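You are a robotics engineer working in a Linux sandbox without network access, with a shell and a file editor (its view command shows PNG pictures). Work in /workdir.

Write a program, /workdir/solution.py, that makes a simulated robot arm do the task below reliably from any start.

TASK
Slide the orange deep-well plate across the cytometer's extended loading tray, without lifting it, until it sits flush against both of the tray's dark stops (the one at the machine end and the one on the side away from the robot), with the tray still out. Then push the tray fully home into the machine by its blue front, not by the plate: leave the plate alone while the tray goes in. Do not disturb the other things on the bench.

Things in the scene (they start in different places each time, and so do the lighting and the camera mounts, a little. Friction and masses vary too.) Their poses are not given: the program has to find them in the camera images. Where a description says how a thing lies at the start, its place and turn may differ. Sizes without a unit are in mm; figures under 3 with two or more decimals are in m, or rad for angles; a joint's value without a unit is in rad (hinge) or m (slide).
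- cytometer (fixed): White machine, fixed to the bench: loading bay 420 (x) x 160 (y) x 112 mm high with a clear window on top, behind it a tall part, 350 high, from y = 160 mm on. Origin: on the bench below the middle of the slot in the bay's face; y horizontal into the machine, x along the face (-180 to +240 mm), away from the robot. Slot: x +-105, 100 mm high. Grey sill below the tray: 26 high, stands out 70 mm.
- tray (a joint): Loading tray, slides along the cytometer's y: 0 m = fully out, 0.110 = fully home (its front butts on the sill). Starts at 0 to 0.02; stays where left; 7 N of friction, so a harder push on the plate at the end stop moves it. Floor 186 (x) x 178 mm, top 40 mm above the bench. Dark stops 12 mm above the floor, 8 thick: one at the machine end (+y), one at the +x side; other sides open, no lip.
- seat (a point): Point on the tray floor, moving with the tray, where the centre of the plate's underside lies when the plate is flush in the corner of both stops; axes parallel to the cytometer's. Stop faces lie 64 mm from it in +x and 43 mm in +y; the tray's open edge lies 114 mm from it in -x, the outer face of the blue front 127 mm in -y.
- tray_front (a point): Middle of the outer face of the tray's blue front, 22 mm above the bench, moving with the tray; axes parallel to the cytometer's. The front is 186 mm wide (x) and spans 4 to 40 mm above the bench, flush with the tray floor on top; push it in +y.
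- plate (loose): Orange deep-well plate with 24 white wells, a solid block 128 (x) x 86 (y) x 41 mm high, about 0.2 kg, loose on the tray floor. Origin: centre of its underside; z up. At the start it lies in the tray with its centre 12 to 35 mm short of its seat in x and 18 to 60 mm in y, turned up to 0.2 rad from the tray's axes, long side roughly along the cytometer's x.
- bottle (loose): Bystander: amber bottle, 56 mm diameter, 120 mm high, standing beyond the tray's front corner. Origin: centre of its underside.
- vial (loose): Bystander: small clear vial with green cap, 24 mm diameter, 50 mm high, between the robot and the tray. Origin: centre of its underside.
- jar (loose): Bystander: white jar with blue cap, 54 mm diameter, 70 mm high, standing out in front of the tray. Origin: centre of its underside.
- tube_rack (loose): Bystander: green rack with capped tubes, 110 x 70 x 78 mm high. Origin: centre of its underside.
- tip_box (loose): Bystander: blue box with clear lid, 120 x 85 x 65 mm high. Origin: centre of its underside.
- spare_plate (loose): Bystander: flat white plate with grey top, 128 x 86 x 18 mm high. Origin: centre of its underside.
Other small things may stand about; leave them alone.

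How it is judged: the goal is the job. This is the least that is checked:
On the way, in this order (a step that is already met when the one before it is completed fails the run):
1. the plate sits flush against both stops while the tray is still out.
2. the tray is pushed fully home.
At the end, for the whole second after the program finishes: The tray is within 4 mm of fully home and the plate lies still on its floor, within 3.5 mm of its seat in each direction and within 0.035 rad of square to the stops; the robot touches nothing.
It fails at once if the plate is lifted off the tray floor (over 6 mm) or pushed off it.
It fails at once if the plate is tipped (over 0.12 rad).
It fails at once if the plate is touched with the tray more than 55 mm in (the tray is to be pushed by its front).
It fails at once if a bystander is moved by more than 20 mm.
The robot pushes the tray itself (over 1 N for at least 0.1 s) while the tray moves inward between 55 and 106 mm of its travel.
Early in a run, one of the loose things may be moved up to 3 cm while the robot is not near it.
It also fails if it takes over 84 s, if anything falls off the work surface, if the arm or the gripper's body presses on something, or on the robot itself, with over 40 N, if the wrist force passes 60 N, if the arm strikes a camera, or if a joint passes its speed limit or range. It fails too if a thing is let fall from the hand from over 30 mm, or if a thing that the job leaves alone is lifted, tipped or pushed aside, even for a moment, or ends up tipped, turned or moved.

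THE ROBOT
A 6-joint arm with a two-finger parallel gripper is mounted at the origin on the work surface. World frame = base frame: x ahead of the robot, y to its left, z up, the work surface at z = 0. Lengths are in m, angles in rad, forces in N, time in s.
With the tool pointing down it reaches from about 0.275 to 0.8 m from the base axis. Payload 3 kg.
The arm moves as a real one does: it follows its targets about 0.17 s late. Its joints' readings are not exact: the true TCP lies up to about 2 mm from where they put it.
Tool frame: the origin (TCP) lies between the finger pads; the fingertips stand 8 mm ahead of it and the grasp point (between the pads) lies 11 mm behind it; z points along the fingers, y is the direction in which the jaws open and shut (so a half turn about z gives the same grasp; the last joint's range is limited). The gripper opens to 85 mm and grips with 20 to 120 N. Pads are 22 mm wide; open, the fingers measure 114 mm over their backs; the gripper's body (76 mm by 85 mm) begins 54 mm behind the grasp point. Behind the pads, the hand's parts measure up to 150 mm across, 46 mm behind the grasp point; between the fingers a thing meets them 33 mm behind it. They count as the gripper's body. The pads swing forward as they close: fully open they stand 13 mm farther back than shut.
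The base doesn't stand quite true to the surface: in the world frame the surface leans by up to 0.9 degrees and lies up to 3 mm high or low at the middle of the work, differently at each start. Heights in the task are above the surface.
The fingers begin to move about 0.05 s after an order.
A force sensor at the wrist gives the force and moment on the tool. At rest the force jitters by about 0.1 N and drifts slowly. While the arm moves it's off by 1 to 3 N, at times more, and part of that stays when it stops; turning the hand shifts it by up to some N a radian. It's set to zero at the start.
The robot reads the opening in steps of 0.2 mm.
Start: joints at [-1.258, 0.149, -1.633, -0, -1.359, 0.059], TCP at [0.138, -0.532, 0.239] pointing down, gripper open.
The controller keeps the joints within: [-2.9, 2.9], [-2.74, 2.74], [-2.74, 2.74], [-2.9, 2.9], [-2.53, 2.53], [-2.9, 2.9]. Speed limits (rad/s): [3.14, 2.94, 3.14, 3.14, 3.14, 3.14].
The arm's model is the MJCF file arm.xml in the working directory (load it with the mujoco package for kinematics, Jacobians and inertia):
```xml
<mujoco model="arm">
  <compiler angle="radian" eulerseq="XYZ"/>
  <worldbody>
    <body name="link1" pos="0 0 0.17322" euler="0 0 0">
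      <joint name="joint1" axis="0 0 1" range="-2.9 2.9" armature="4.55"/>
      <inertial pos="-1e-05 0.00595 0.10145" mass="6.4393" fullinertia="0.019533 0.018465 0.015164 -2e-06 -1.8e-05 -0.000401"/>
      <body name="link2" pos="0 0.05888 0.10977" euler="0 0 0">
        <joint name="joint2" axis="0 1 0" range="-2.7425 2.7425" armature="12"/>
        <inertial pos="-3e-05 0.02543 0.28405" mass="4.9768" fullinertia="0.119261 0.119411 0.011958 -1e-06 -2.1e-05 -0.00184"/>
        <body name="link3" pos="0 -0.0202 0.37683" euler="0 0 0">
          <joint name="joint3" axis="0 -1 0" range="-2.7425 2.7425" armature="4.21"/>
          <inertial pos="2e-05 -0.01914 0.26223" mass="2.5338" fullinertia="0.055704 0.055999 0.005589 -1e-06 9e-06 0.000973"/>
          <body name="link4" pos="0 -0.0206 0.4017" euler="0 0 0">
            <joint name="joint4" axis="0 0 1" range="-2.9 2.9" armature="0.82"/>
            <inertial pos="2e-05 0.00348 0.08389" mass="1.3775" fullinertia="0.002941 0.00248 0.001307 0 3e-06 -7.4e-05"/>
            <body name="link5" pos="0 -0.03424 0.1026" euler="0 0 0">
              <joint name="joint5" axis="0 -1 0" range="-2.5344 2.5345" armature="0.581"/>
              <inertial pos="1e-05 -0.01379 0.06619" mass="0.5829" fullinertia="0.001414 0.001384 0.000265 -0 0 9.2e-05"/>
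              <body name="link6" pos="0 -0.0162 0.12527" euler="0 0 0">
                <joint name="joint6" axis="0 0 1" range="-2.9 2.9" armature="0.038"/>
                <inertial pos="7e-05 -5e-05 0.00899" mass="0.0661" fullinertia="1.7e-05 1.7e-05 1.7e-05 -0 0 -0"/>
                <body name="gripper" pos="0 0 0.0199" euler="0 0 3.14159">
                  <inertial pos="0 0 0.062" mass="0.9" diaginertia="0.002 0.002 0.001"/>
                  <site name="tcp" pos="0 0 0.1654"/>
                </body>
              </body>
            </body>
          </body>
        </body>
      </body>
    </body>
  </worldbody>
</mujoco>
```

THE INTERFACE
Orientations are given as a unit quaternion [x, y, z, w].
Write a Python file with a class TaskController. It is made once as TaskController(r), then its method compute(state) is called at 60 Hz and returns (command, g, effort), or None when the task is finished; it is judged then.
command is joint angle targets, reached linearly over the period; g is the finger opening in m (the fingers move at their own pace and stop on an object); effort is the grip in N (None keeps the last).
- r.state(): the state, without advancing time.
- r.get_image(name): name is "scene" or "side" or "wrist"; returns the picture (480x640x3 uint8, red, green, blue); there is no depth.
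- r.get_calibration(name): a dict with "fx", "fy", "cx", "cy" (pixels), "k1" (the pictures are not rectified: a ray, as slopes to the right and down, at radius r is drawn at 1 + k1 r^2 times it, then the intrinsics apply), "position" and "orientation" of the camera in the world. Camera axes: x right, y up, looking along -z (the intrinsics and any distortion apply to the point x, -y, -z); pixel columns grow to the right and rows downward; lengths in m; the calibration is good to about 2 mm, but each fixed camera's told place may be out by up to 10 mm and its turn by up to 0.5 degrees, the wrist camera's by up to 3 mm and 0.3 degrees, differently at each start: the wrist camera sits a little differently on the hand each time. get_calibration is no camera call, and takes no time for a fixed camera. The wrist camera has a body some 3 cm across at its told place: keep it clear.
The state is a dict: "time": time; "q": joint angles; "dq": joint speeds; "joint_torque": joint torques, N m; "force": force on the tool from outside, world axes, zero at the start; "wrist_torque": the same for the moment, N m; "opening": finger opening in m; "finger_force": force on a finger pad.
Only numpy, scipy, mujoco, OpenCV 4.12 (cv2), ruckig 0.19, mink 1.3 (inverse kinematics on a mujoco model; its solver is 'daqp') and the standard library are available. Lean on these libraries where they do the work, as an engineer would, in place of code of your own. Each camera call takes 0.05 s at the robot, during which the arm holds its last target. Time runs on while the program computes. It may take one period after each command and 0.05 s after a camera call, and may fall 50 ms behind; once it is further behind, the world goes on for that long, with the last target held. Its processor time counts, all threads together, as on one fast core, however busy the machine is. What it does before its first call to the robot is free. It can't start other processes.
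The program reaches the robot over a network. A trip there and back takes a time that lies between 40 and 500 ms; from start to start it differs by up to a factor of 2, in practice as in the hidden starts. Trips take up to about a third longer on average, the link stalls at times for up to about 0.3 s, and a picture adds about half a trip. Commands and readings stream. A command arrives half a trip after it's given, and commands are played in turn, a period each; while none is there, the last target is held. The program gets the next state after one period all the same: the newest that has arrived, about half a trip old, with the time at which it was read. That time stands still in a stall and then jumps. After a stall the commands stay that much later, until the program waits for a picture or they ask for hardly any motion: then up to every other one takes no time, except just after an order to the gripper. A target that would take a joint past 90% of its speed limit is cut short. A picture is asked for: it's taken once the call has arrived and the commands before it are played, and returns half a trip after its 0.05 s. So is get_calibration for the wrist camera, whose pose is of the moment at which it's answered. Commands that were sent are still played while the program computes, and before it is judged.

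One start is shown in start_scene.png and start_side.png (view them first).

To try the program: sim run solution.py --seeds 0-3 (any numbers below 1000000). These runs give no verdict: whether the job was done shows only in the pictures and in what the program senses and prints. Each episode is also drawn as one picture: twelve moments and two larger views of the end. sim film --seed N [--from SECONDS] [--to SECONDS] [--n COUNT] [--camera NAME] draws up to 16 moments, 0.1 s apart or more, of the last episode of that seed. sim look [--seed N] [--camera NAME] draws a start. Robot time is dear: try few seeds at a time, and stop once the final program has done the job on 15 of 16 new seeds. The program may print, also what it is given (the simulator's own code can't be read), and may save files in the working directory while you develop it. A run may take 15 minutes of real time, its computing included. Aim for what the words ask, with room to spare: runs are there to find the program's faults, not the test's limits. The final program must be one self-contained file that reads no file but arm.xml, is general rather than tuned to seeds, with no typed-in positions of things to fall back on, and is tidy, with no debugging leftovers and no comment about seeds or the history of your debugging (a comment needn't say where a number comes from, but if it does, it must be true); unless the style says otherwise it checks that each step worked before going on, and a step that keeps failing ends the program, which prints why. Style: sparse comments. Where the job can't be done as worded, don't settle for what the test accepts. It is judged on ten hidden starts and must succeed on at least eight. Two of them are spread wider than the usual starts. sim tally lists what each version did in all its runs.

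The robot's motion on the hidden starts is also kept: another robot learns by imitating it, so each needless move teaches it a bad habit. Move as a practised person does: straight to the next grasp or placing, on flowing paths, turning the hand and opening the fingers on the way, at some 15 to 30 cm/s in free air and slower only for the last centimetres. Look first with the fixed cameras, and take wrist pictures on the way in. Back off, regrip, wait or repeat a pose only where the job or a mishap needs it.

View /workdir/start_scene.png

View /workdir/start_side.png

```bash
cd /workdir; ls -la; cat arm.xml | head -5; sim --help; sim run --help; sim look --help; sim film --help; nproc; python -V
```

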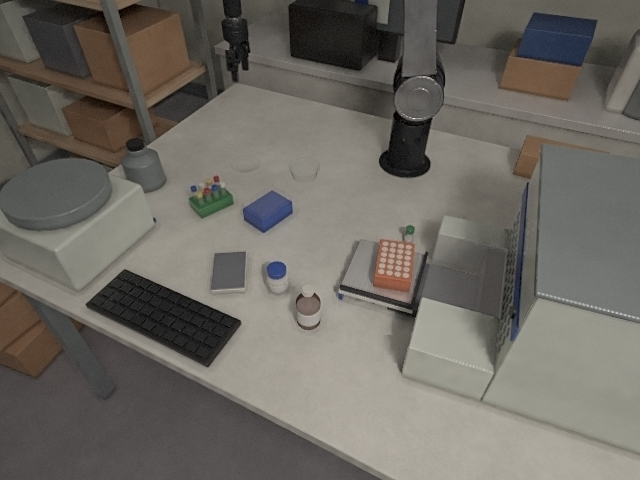

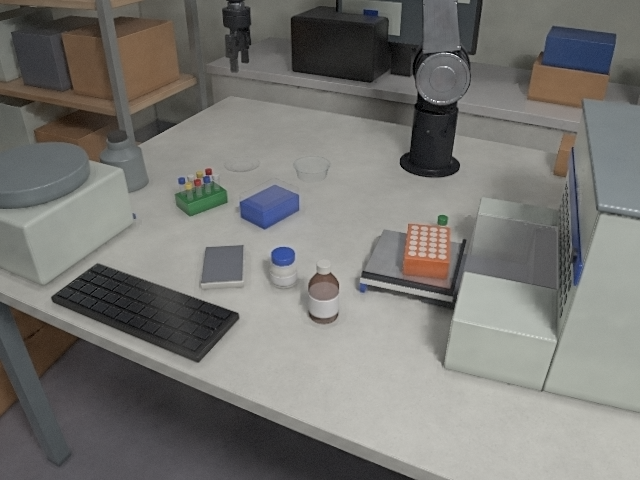

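```text
total 784
drwxr-xr-x  3 agent agent   4096 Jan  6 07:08 .
drwxr-xr-x 23 root  root    4096 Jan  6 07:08 ..
-rw-r--r--  1 agent agent   2088 Jan  1  1970 arm.xml
drwxr-xr-x  2 agent agent   4096 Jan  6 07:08 pics
-rw-r--r--  1 agent agent 390096 Jan  1  1970 start_scene.png
-rw-r--r--  1 agent agent 389961 Jan  1  1970 start_side.png
<mujoco model="arm">
  <compiler angle="radian" eulerseq="XYZ"/>
  <worldbody>
    <body name="link1" pos="0 0 0.17322" euler="0 0 0">
      <joint name="joint1" axis="0 0 1" range="-2.9 2.9" armature="4.55"/>
usage: sim [-h] {run,look,film,tally} ...

positional arguments:
  {run,look,film,tally}

options:
  -h, --help            show this help message and exit
usage: sim run [-h] [--seeds SEEDS] [--film] program

positional arguments:
  program

options:
  -h, --help     show this help message and exit
  --seeds SEEDS
  --film
usage: sim look [-h] [--seed SEED] [--camera CAMERA]

options:
  -h, --help       show this help message and exit
  --seed SEED
  --camera CAMERA
usage: sim film [-h] [--seed SEED] [--from START] [--to STOP] [--n N]
                [--camera CAMERA]

options:
  -h, --help       show this help message and exit
  --seed SEED
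  --from START
  --to STOP
  --n N
  --camera CAMERA
4
Python 3.13.15
```

```bash
cd /workdir; mkdir -p dev data; cat > dev/grab.py <<'E'
import numpy as np, cv2, pickle, time, os
class TaskController:
    def __init__(s,r):
        s.r=r
        d={}
        d['state']=r.state()
        for n in ('scene','side','wrist'):
            d[n]=r.get_image(n); d[n+'_cal']=r.get_calibration(n); print(n,d[n+'_cal'], r.state()['time'])
        print(d['state'])
        k=len([f for f in os.listdir('/workdir/data') if f.startswith('start')])
        pickle.dump(d,open('/workdir/data/start%d.pkl'%k,'wb'))
    def compute(s,state): return None
E
sim run dev/grab.py --seeds 0-0; ls pics data; sim look --seed 1; sim look --seed 1 --camera wrist; ls pics
```

```text
seed 0: ran (2.13 s)
  peaks (forces smoothed over 0.04 s; joint_speed as a share of its limit): {'wrist_N': 0.03, 'joint_speed': 0.0}
  printed:
    scene {'fx': 448.3769824422411, 'fy': 448.3769824422411, 'cx': 312.45946061589416, 'cy': 246.23531663073317, 'k1': 0.03818462267510031, 'position': array([1.24102368, 0.32589426, 0.89762431]), 'orientation': array([0.19285112, 0.31964257, 0.8066264 , 0.45824767])} 0.1667
    side {'fx': 559.9365305626279, 'fy': 559.9365305626279, 'cx': 315.7994078411597, 'cy': 240.2932917000773, 'k1': -0.09558114113696897, 'position': array([1.41780657, 0.3443657 , 0.65694558]), 'orientation': array([0.26271084, 0.4101439 , 0.75021769, 0.44714473])} 0.3833
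    wrist {'fx': 503.3909924870118, 'fy': 503.3909924870118, 'cx': 318.10585048863817, 'cy': 241.32982140487843, 'k1': -0.1082962804861654, 'position': array([ 0.1552328 , -0.60666779,  0.37187648]), 'orientation': array([ 0.01957261, -0.15125832,  0.98034749, -0.12512648])} 0.775
    {'time': 0.0, 'q': array([-1.25809881e+00,  1.49600270e-01, -1.63354090e+00,  8.04863237e-05,
           -1.35950110e+00,  5.88933449e-02]), 'dq': array([ 9.45224218e-04, -2.48342842e-04, -1.70571551e-03, -2.12507285e-04,
            4.53593039e-05,  1.00304470e-04]), 'joint_torque': array([-8.35366375e-02, -3.42756278e+01,  2.01999109e+01, -7.02857861e-01,
            2.70829796e-03,  5.36277287e-03]), 'force': array([0., 0., 0.]), 'wrist_torque': array([-7.25016618e-05, -1.02012154e-03,  6.17082131e-04]), 'finger_force': 0.0, 'opening': 0.08536}
1 run
data:
start0.pkl

pics:
picture: /workdir/pics/look_1.png
picture: /workdir/pics/look_2.png
look_1.png
look_2.png
```

View /workdir/pics/look_1.png

View /workdir/pics/look_2.png

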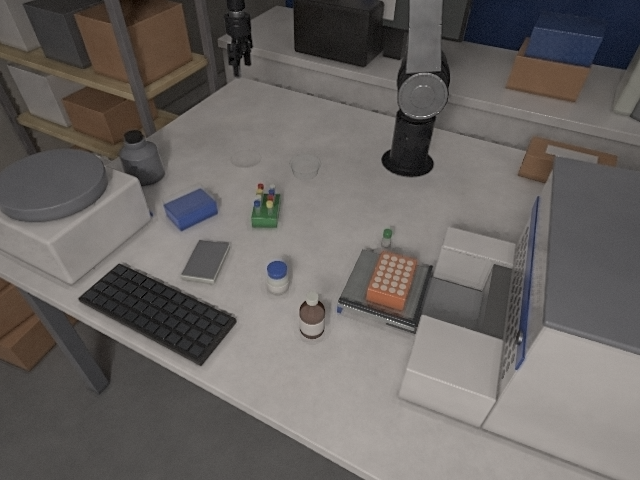

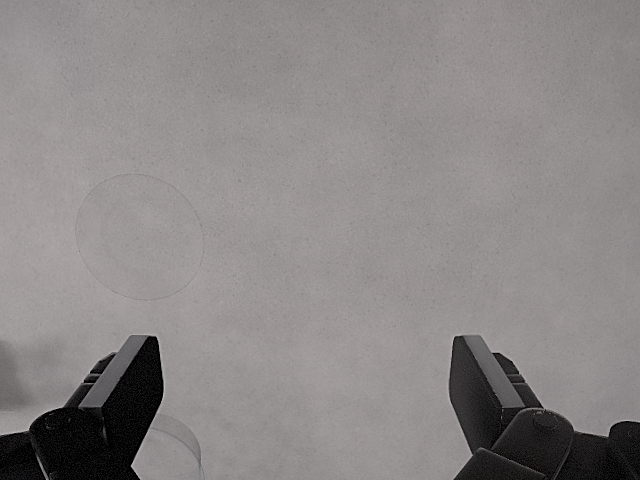

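```bash
cd /workdir; sim run dev/grab.py --seeds 1-7 | grep -E "seed|scene|side|wrist \{"; ls data pics
cat > dev/common.py <<'E'
import numpy as np, cv2, pickle
from scipy.spatial.transform import Rotation as R
def load(k): return pickle.load(open('/workdir/data/start%d.pkl'%k,'rb'))
def proj(c,P):
    P=np.atleast_2d(P); q=(P-c['position'])@R.from_quat(c['orientation']).as_matrix()
    u=q[:,0]/-q[:,2]; v=-q[:,1]/-q[:,2]; f=1+c['k1']*(u*u+v*v)
    return np.c_[c['cx']+c['fx']*u*f,c['cy']+c['fy']*v*f]
def back(c,px,z):
    px=np.atleast_2d(px).astype(float)
    a=np.c_[(px[:,0]-c['cx'])/c['fx'],(px[:,1]-c['cy'])/c['fy']]; u=a.copy()
    for _ in range(10): u=a/(1+c['k1']*(u**2).sum(1))[:,None]
    d=np.c_[u[:,0],-u[:,1],-np.ones(len(u))]@R.from_quat(c['orientation']).as_matrix().T
    return c['position']+d*((z-c['position'][2])/d[:,2])[:,None]
E
cd dev; python - <<'E'
from common import *
for n,(x0,y0) in (('scene',(270,190)),('side',(300,180))):
    ims=[cv2.resize(load(k)[n][y0:y0+170,x0:x0+220],None,fx=3,fy=3,interpolation=cv2.INTER_CUBIC) for k in range(8)]
    ims.append(ims[0]*0)
    cv2.imwrite('../pics/%s_m.png'%n,np.vstack([np.hstack(ims[i:i+3]) for i in (0,3,6)])[...,::-1])
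E
```

View /workdir/pics/scene_m.png

View /workdir/pics/side_m.png

```text
seed 1: ran (2.04 s)
    scene {'fx': 448.3769824422411, 'fy': 448.3769824422411, 'cx': 312.45946061589416, 'cy': 246.23531663073317, 'k1': 0.03818462267510031, 'position': array([1.25579561, 0.31382281, 0.8403085 ]), 'orientation': array([0.20144765, 0.32710783, 0.79496076, 0.46952817])} 0.15
    side {'fx': 559.9365305626279, 'fy': 559.9365305626279, 'cx': 315.7994078411597, 'cy': 240.2932917000773, 'k1': -0.09558114113696897, 'position': array([1.425518  , 0.36429389, 0.65447009]), 'orientation': array([0.25325048, 0.41837126, 0.73756719, 0.46564398])} 0.375
    wrist {'fx': 503.3909924870118, 'fy': 503.3909924870118, 'cx': 318.10585048863817, 'cy': 241.32982140487843, 'k1': -0.1082962804861654, 'position': array([ 0.15522713, -0.60667061,  0.371875  ]), 'orientation': array([ 0.01957316, -0.15125806,  0.98034849, -0.12511887])} 0.6833
seed 2: ran (2.18 s)
    scene {'fx': 448.3769824422411, 'fy': 448.3769824422411, 'cx': 312.45946061589416, 'cy': 246.23531663073317, 'k1': 0.03818462267510031, 'position': array([1.25649427, 0.33363389, 0.87914226]), 'orientation': array([0.18527384, 0.32751128, 0.80244592, 0.46313121])} 0.25
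    side {'fx': 559.9365305626279, 'fy': 559.9365305626279, 'cx': 315.7994078411597, 'cy': 240.2932917000773, 'k1': -0.09558114113696897, 'position': array([1.41287759, 0.36295119, 0.6946375 ]), 'orientation': array([0.24347708, 0.39954254, 0.76320525, 0.44564831])} 0.4583
    wrist {'fx': 503.3909924870118, 'fy': 503.3909924870118, 'cx': 318.10585048863817, 'cy': 241.32982140487843, 'k1': -0.1082962804861654, 'position': array([ 0.15524228, -0.60666423,  0.37187591]), 'orientation': array([ 0.01957239, -0.15125831,  0.98034726, -0.12512833])} 0.825
seed 3: ran (1.91 s)
    scene {'fx': 448.3769824422411, 'fy': 448.3769824422411, 'cx': 312.45946061589416, 'cy': 246.23531663073317, 'k1': 0.03818462267510031, 'position': array([1.24623431, 0.32441811, 0.88505426]), 'orientation': array([0.1811868 , 0.3237308 , 0.80286778, 0.46666159])} 0.1333
    side {'fx': 559.9365305626279, 'fy': 559.9365305626279, 'cx': 315.7994078411597, 'cy': 240.2932917000773, 'k1': -0.09558114113696897, 'position': array([1.38727643, 0.37467986, 0.66579387]), 'orientation': array([0.24836065, 0.41875567, 0.74977237, 0.44810944])} 0.3083
    wrist {'fx': 503.3909924870118, 'fy': 503.3909924870118, 'cx': 318.10585048863817, 'cy': 241.32982140487843, 'k1': -0.1082962804861654, 'position': array([ 0.15524314, -0.60666737,  0.37187407]), 'orientation': array([ 0.01957192, -0.15125839,  0.98034676, -0.12513222])} 0.5667
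seed 4: ran (2.0 s)
    scene {'fx': 448.3769824422411, 'fy': 448.3769824422411, 'cx': 312.45946061589416, 'cy': 246.23531663073317, 'k1': 0.03818462267510031, 'position': array([1.26420452, 0.35440777, 0.8737172 ]), 'orientation': array([0.19789843, 0.33852563, 0.79230822, 0.46742303])} 0.15
    side {'fx': 559.9365305626279, 'fy': 559.9365305626279, 'cx': 315.7994078411597, 'cy': 240.2932917000773, 'k1': -0.09558114113696897, 'position': array([1.43874793, 0.33702702, 0.67456255]), 'orientation': array([0.2648252 , 0.41478698, 0.73962804, 0.45909665])} 0.3417
    wrist {'fx': 503.3909924870118, 'fy': 503.3909924870118, 'cx': 318.10585048863817, 'cy': 241.32982140487843, 'k1': -0.1082962804861654, 'position': array([ 0.1552297 , -0.6066704 ,  0.37187412]), 'orientation': array([ 0.01957315, -0.15125827,  0.9803483 , -0.12512011])} 0.6583
seed 5: ran (2.13 s)
    scene {'fx': 448.3769824422411, 'fy': 448.3769824422411, 'cx': 312.45946061589416, 'cy': 246.23531663073317, 'k1': 0.03818462267510031, 'position': array([1.24926782, 0.31238262, 0.87996571]), 'orientation': array([0.1943484 , 0.3221569 , 0.81115549, 0.44773921])} 0.1167
    side {'fx': 559.9365305626279, 'fy': 559.9365305626279, 'cx': 315.7994078411597, 'cy': 240.2932917000773, 'k1': -0.09558114113696897, 'position': array([1.39833172, 0.35133935, 0.67799325]), 'orientation': array([0.25077789, 0.41405794, 0.74454174, 0.45969998])} 0.4917
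    wrist {'fx': 503.3909924870118, 'fy': 503.3909924870118, 'cx': 318.10585048863817, 'cy': 241.32982140487843, 'k1': -0.1082962804861654, 'position': array([ 0.15523841, -0.60666453,  0.371877  ]), 'orientation': array([ 0.01957252, -0.1512585 ,  0.98034732, -0.12512756])} 0.7833
seed 6: ran (2.19 s)
    scene {'fx': 448.3769824422411, 'fy': 448.3769824422411, 'cx': 312.45946061589416, 'cy': 246.23531663073317, 'k1': 0.03818462267510031, 'position': array([1.25282031, 0.32864325, 0.87966196]), 'orientation': array([0.19330542, 0.32419467, 0.80110056, 0.46450912])} 0.175
    side {'fx': 559.9365305626279, 'fy': 559.9365305626279, 'cx': 315.7994078411597, 'cy': 240.2932917000773, 'k1': -0.09558114113696897, 'position': array([1.42326023, 0.35241822, 0.6615523 ]), 'orientation': array([0.26860303, 0.41682422, 0.74463385, 0.44680019])} 0.4333
    wrist {'fx': 503.3909924870118, 'fy': 503.3909924870118, 'cx': 318.10585048863817, 'cy': 241.32982140487843, 'k1': -0.1082962804861654, 'position': array([ 0.15522853, -0.60667021,  0.37187534]), 'orientation': array([ 0.01957311, -0.15125815,  0.98034827, -0.12512047])} 0.825
seed 7: ran (2.14 s)
    scene {'fx': 448.3769824422411, 'fy': 448.3769824422411, 'cx': 312.45946061589416, 'cy': 246.23531663073317, 'k1': 0.03818462267510031, 'position': array([1.22794137, 0.30906798, 0.8611744 ]), 'orientation': array([0.18687292, 0.32674257, 0.79882431, 0.4692521 ])} 0.1667
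    side {'fx': 559.9365305626279, 'fy': 559.9365305626279, 'cx': 315.7994078411597, 'cy': 240.2932917000773, 'k1': -0.09558114113696897, 'position': array([1.39344153, 0.33951767, 0.68634308]), 'orientation': array([0.24622973, 0.40053715, 0.74283927, 0.47658235])} 0.4
    wrist {'fx': 503.3909924870118, 'fy': 503.3909924870118, 'cx': 318.10585048863817, 'cy': 241.32982140487843, 'k1': -0.1082962804861654, 'position': array([ 0.1552467 , -0.60666652,  0.37187469]), 'orientation': array([ 0.01957222, -0.15125847,  0.98034694, -0.12513066])} 0.7833
data:
start0.pkl
start1.pkl
start2.pkl
start3.pkl
start4.pkl
start5.pkl
start6.pkl
start7.pkl

pics:
look_1.png
look_2.png
```

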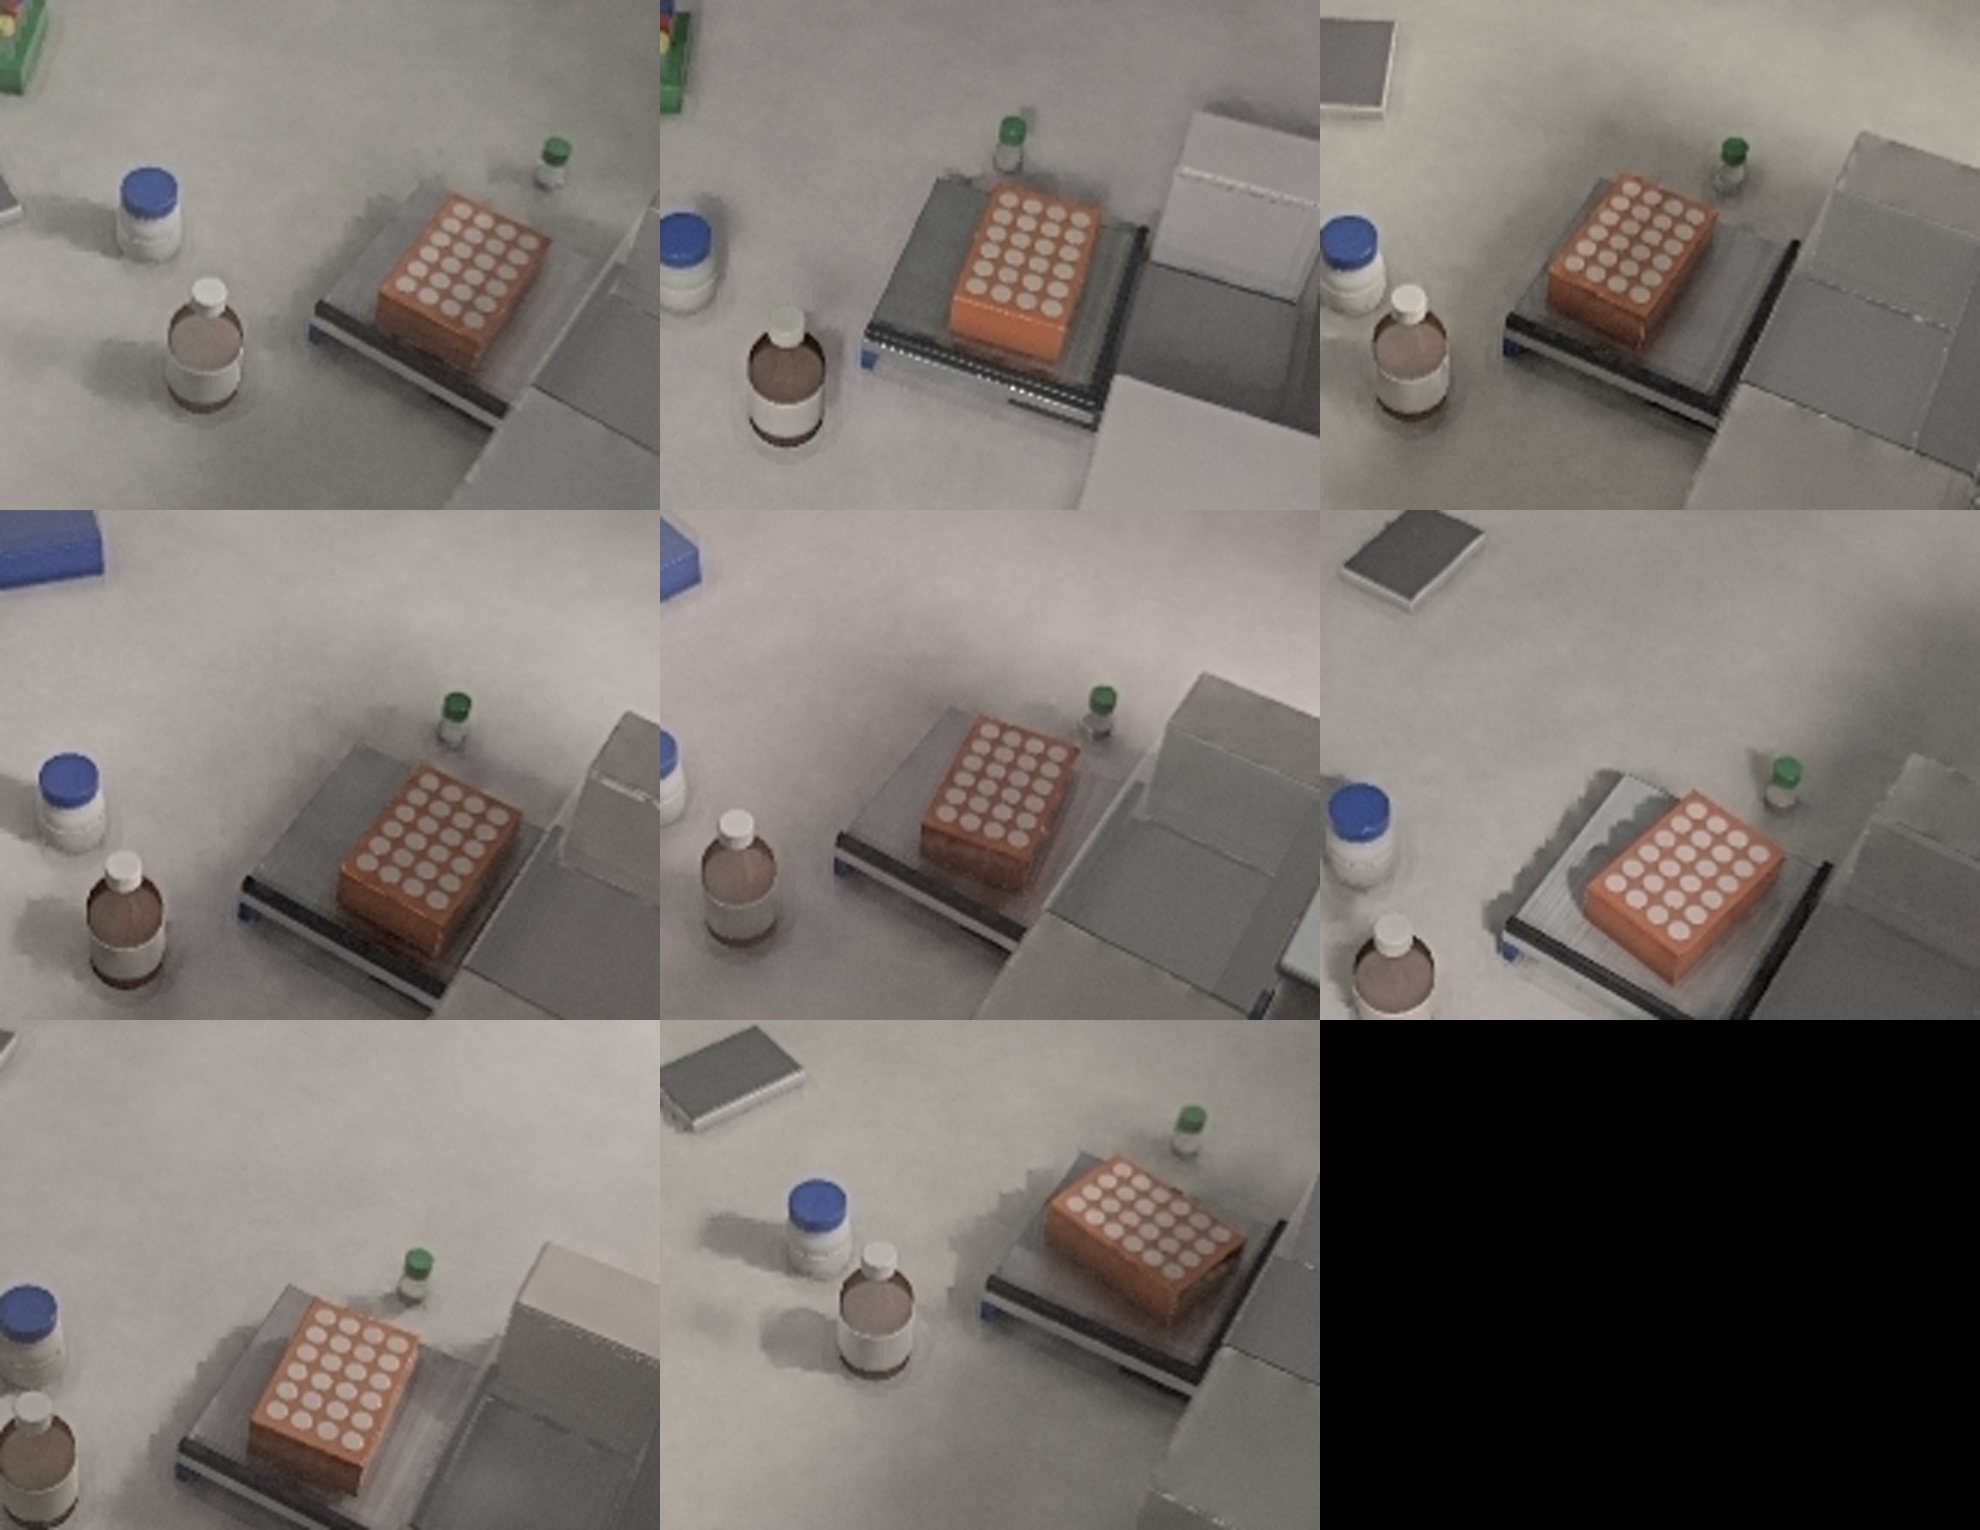

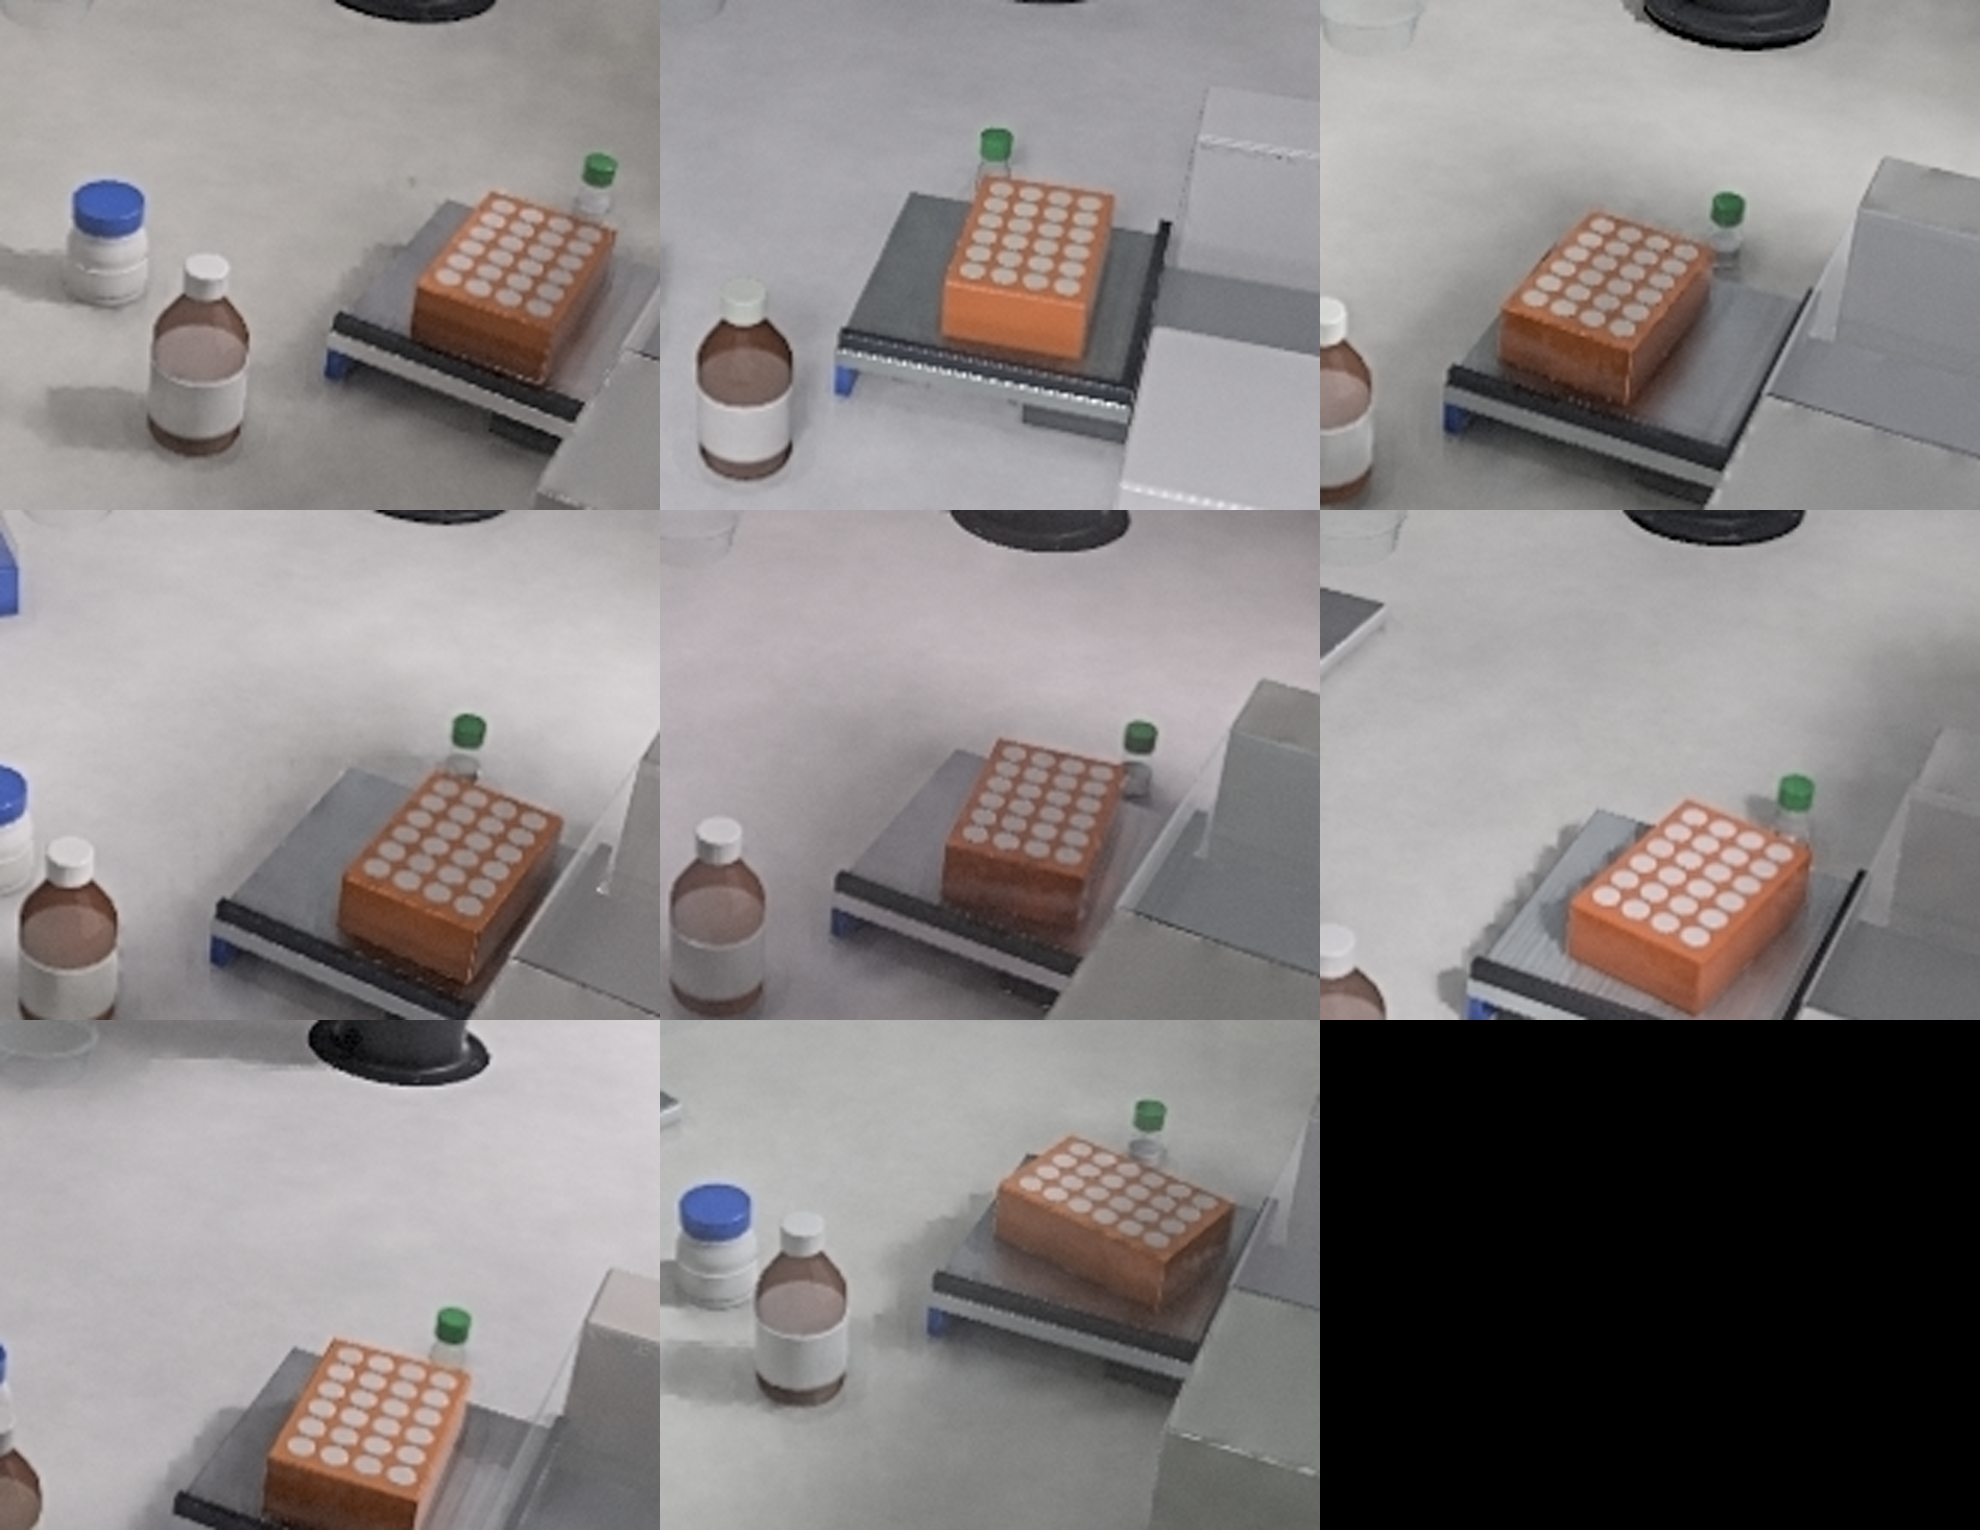

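```bash
cd /workdir/dev; cat >> common.py <<'E'
def ortho(im,c,z,x0,x1,y0,y1,res=0.001):
    # rows: x descending (up=+x), cols: y descending (left=+y)
    xs=np.arange(x1,x0,-res); ys=np.arange(y1,y0,-res)
    X,Y=np.meshgrid(xs,ys,indexing='ij')
    p=proj(c,np.c_[X.ravel(),Y.ravel(),np.full(X.size,z)]).astype(np.float32).reshape(*X.shape,2)
    return cv2.remap(im,p[...,0],p[...,1],cv2.INTER_CUBIC)
E
python - <<'E'
from common import *
ims=[]
for k in range(8):
    d=load(k); im=ortho(d['scene'],d['scene_cal'],0.081,0.25,0.85,-0.15,0.45)
    for i in range(0,600,100):
        im[i,::4]=255; im[::4,i]=255
    ims.append(im)
    for n in ('scene','side'):
        h=cv2.cvtColor(d[n],cv2.COLOR_RGB2HSV); m=((h[...,0]<18)&(h[...,1]>110)).astype(np.uint8)
        N,l,st,ce=cv2.connectedComponentsWithStats(m)
        for i in range(1,N):
            p=back(d[n+'_cal'],ce[i],0.07)[0]
            if st[i,4]>200 and .2<p[0]<.9 and abs(p[1])<.5: print(k,n,st[i,4],p.round(3))
ims.append(ims[0]*0)
cv2.imwrite('../pics/o.png',np.vstack([np.hstack(ims[i:i+3]) for i in (0,3,6)])[...,::-1])
E
```

View /workdir/pics/o.png

```text
0 side 1030 [0.578 0.222 0.07 ]
1 scene 564 [0.633 0.168 0.07 ]
1 side 1148 [0.627 0.168 0.07 ]
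2 scene 653 [0.633 0.11  0.07 ]
2 side 1240 [0.643 0.115 0.07 ]
3 scene 738 [0.673 0.221 0.07 ]
3 side 1324 [0.697 0.217 0.07 ]
4 side 430 [0.636 0.156 0.07 ]
5 scene 639 [0.688 0.179 0.07 ]
5 side 1592 [0.69  0.183 0.07 ]
6 side 1286 [0.72  0.193 0.07 ]
7 scene 540 [0.506 0.199 0.07 ]
```

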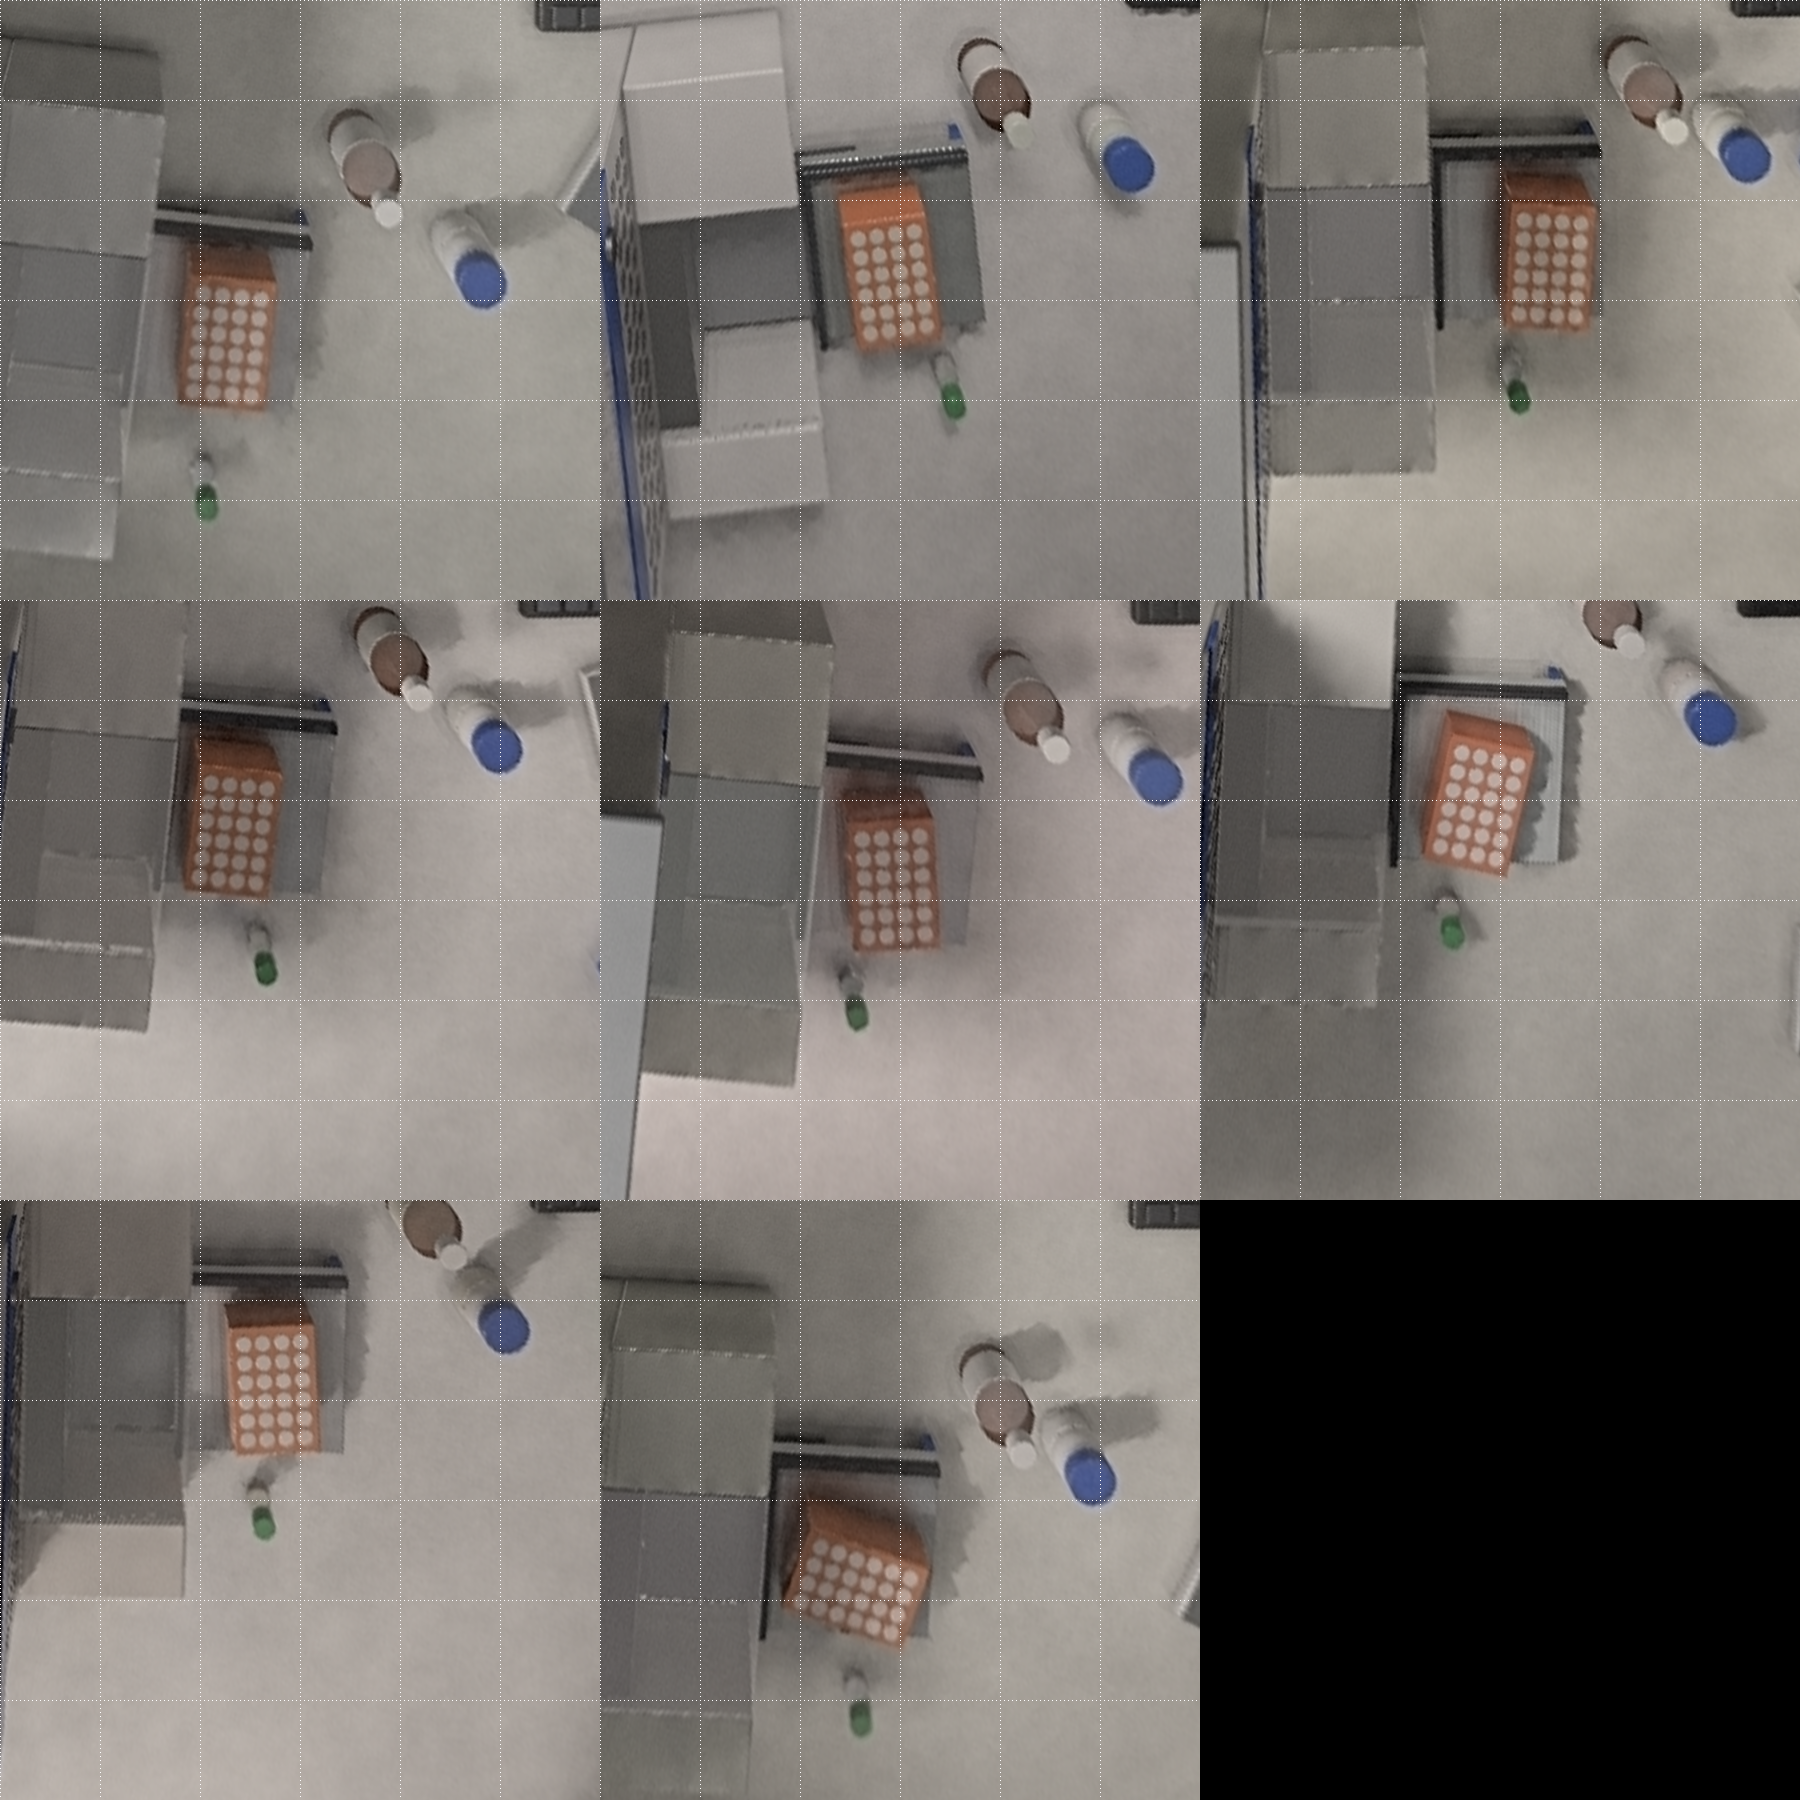

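```bash
cd /workdir; mkdir -p data/looks; time (for s in $(seq 8 55); do p=$(sim look --seed $s | awk '{print $2}'); mv $p data/looks/s$s.png; done); cd dev; python - <<'E'
import cv2,numpy as np
ims=[]
for s in range(8,56):
    im=cv2.imread('../data/looks/s%d.png'%s)[170:390,240:490].copy()
    cv2.putText(im,str(s),(5,20),0,.6,(0,0,255),2); ims.append(im)
cv2.imwrite('../pics/o.png',np.vstack([np.hstack(ims[i:i+8]) for i in range(0,48,8)]))
E
```

View /workdir/pics/o.png

```text

real	1m19.920s
user	0m1.294s
sys	0m0.319s
```

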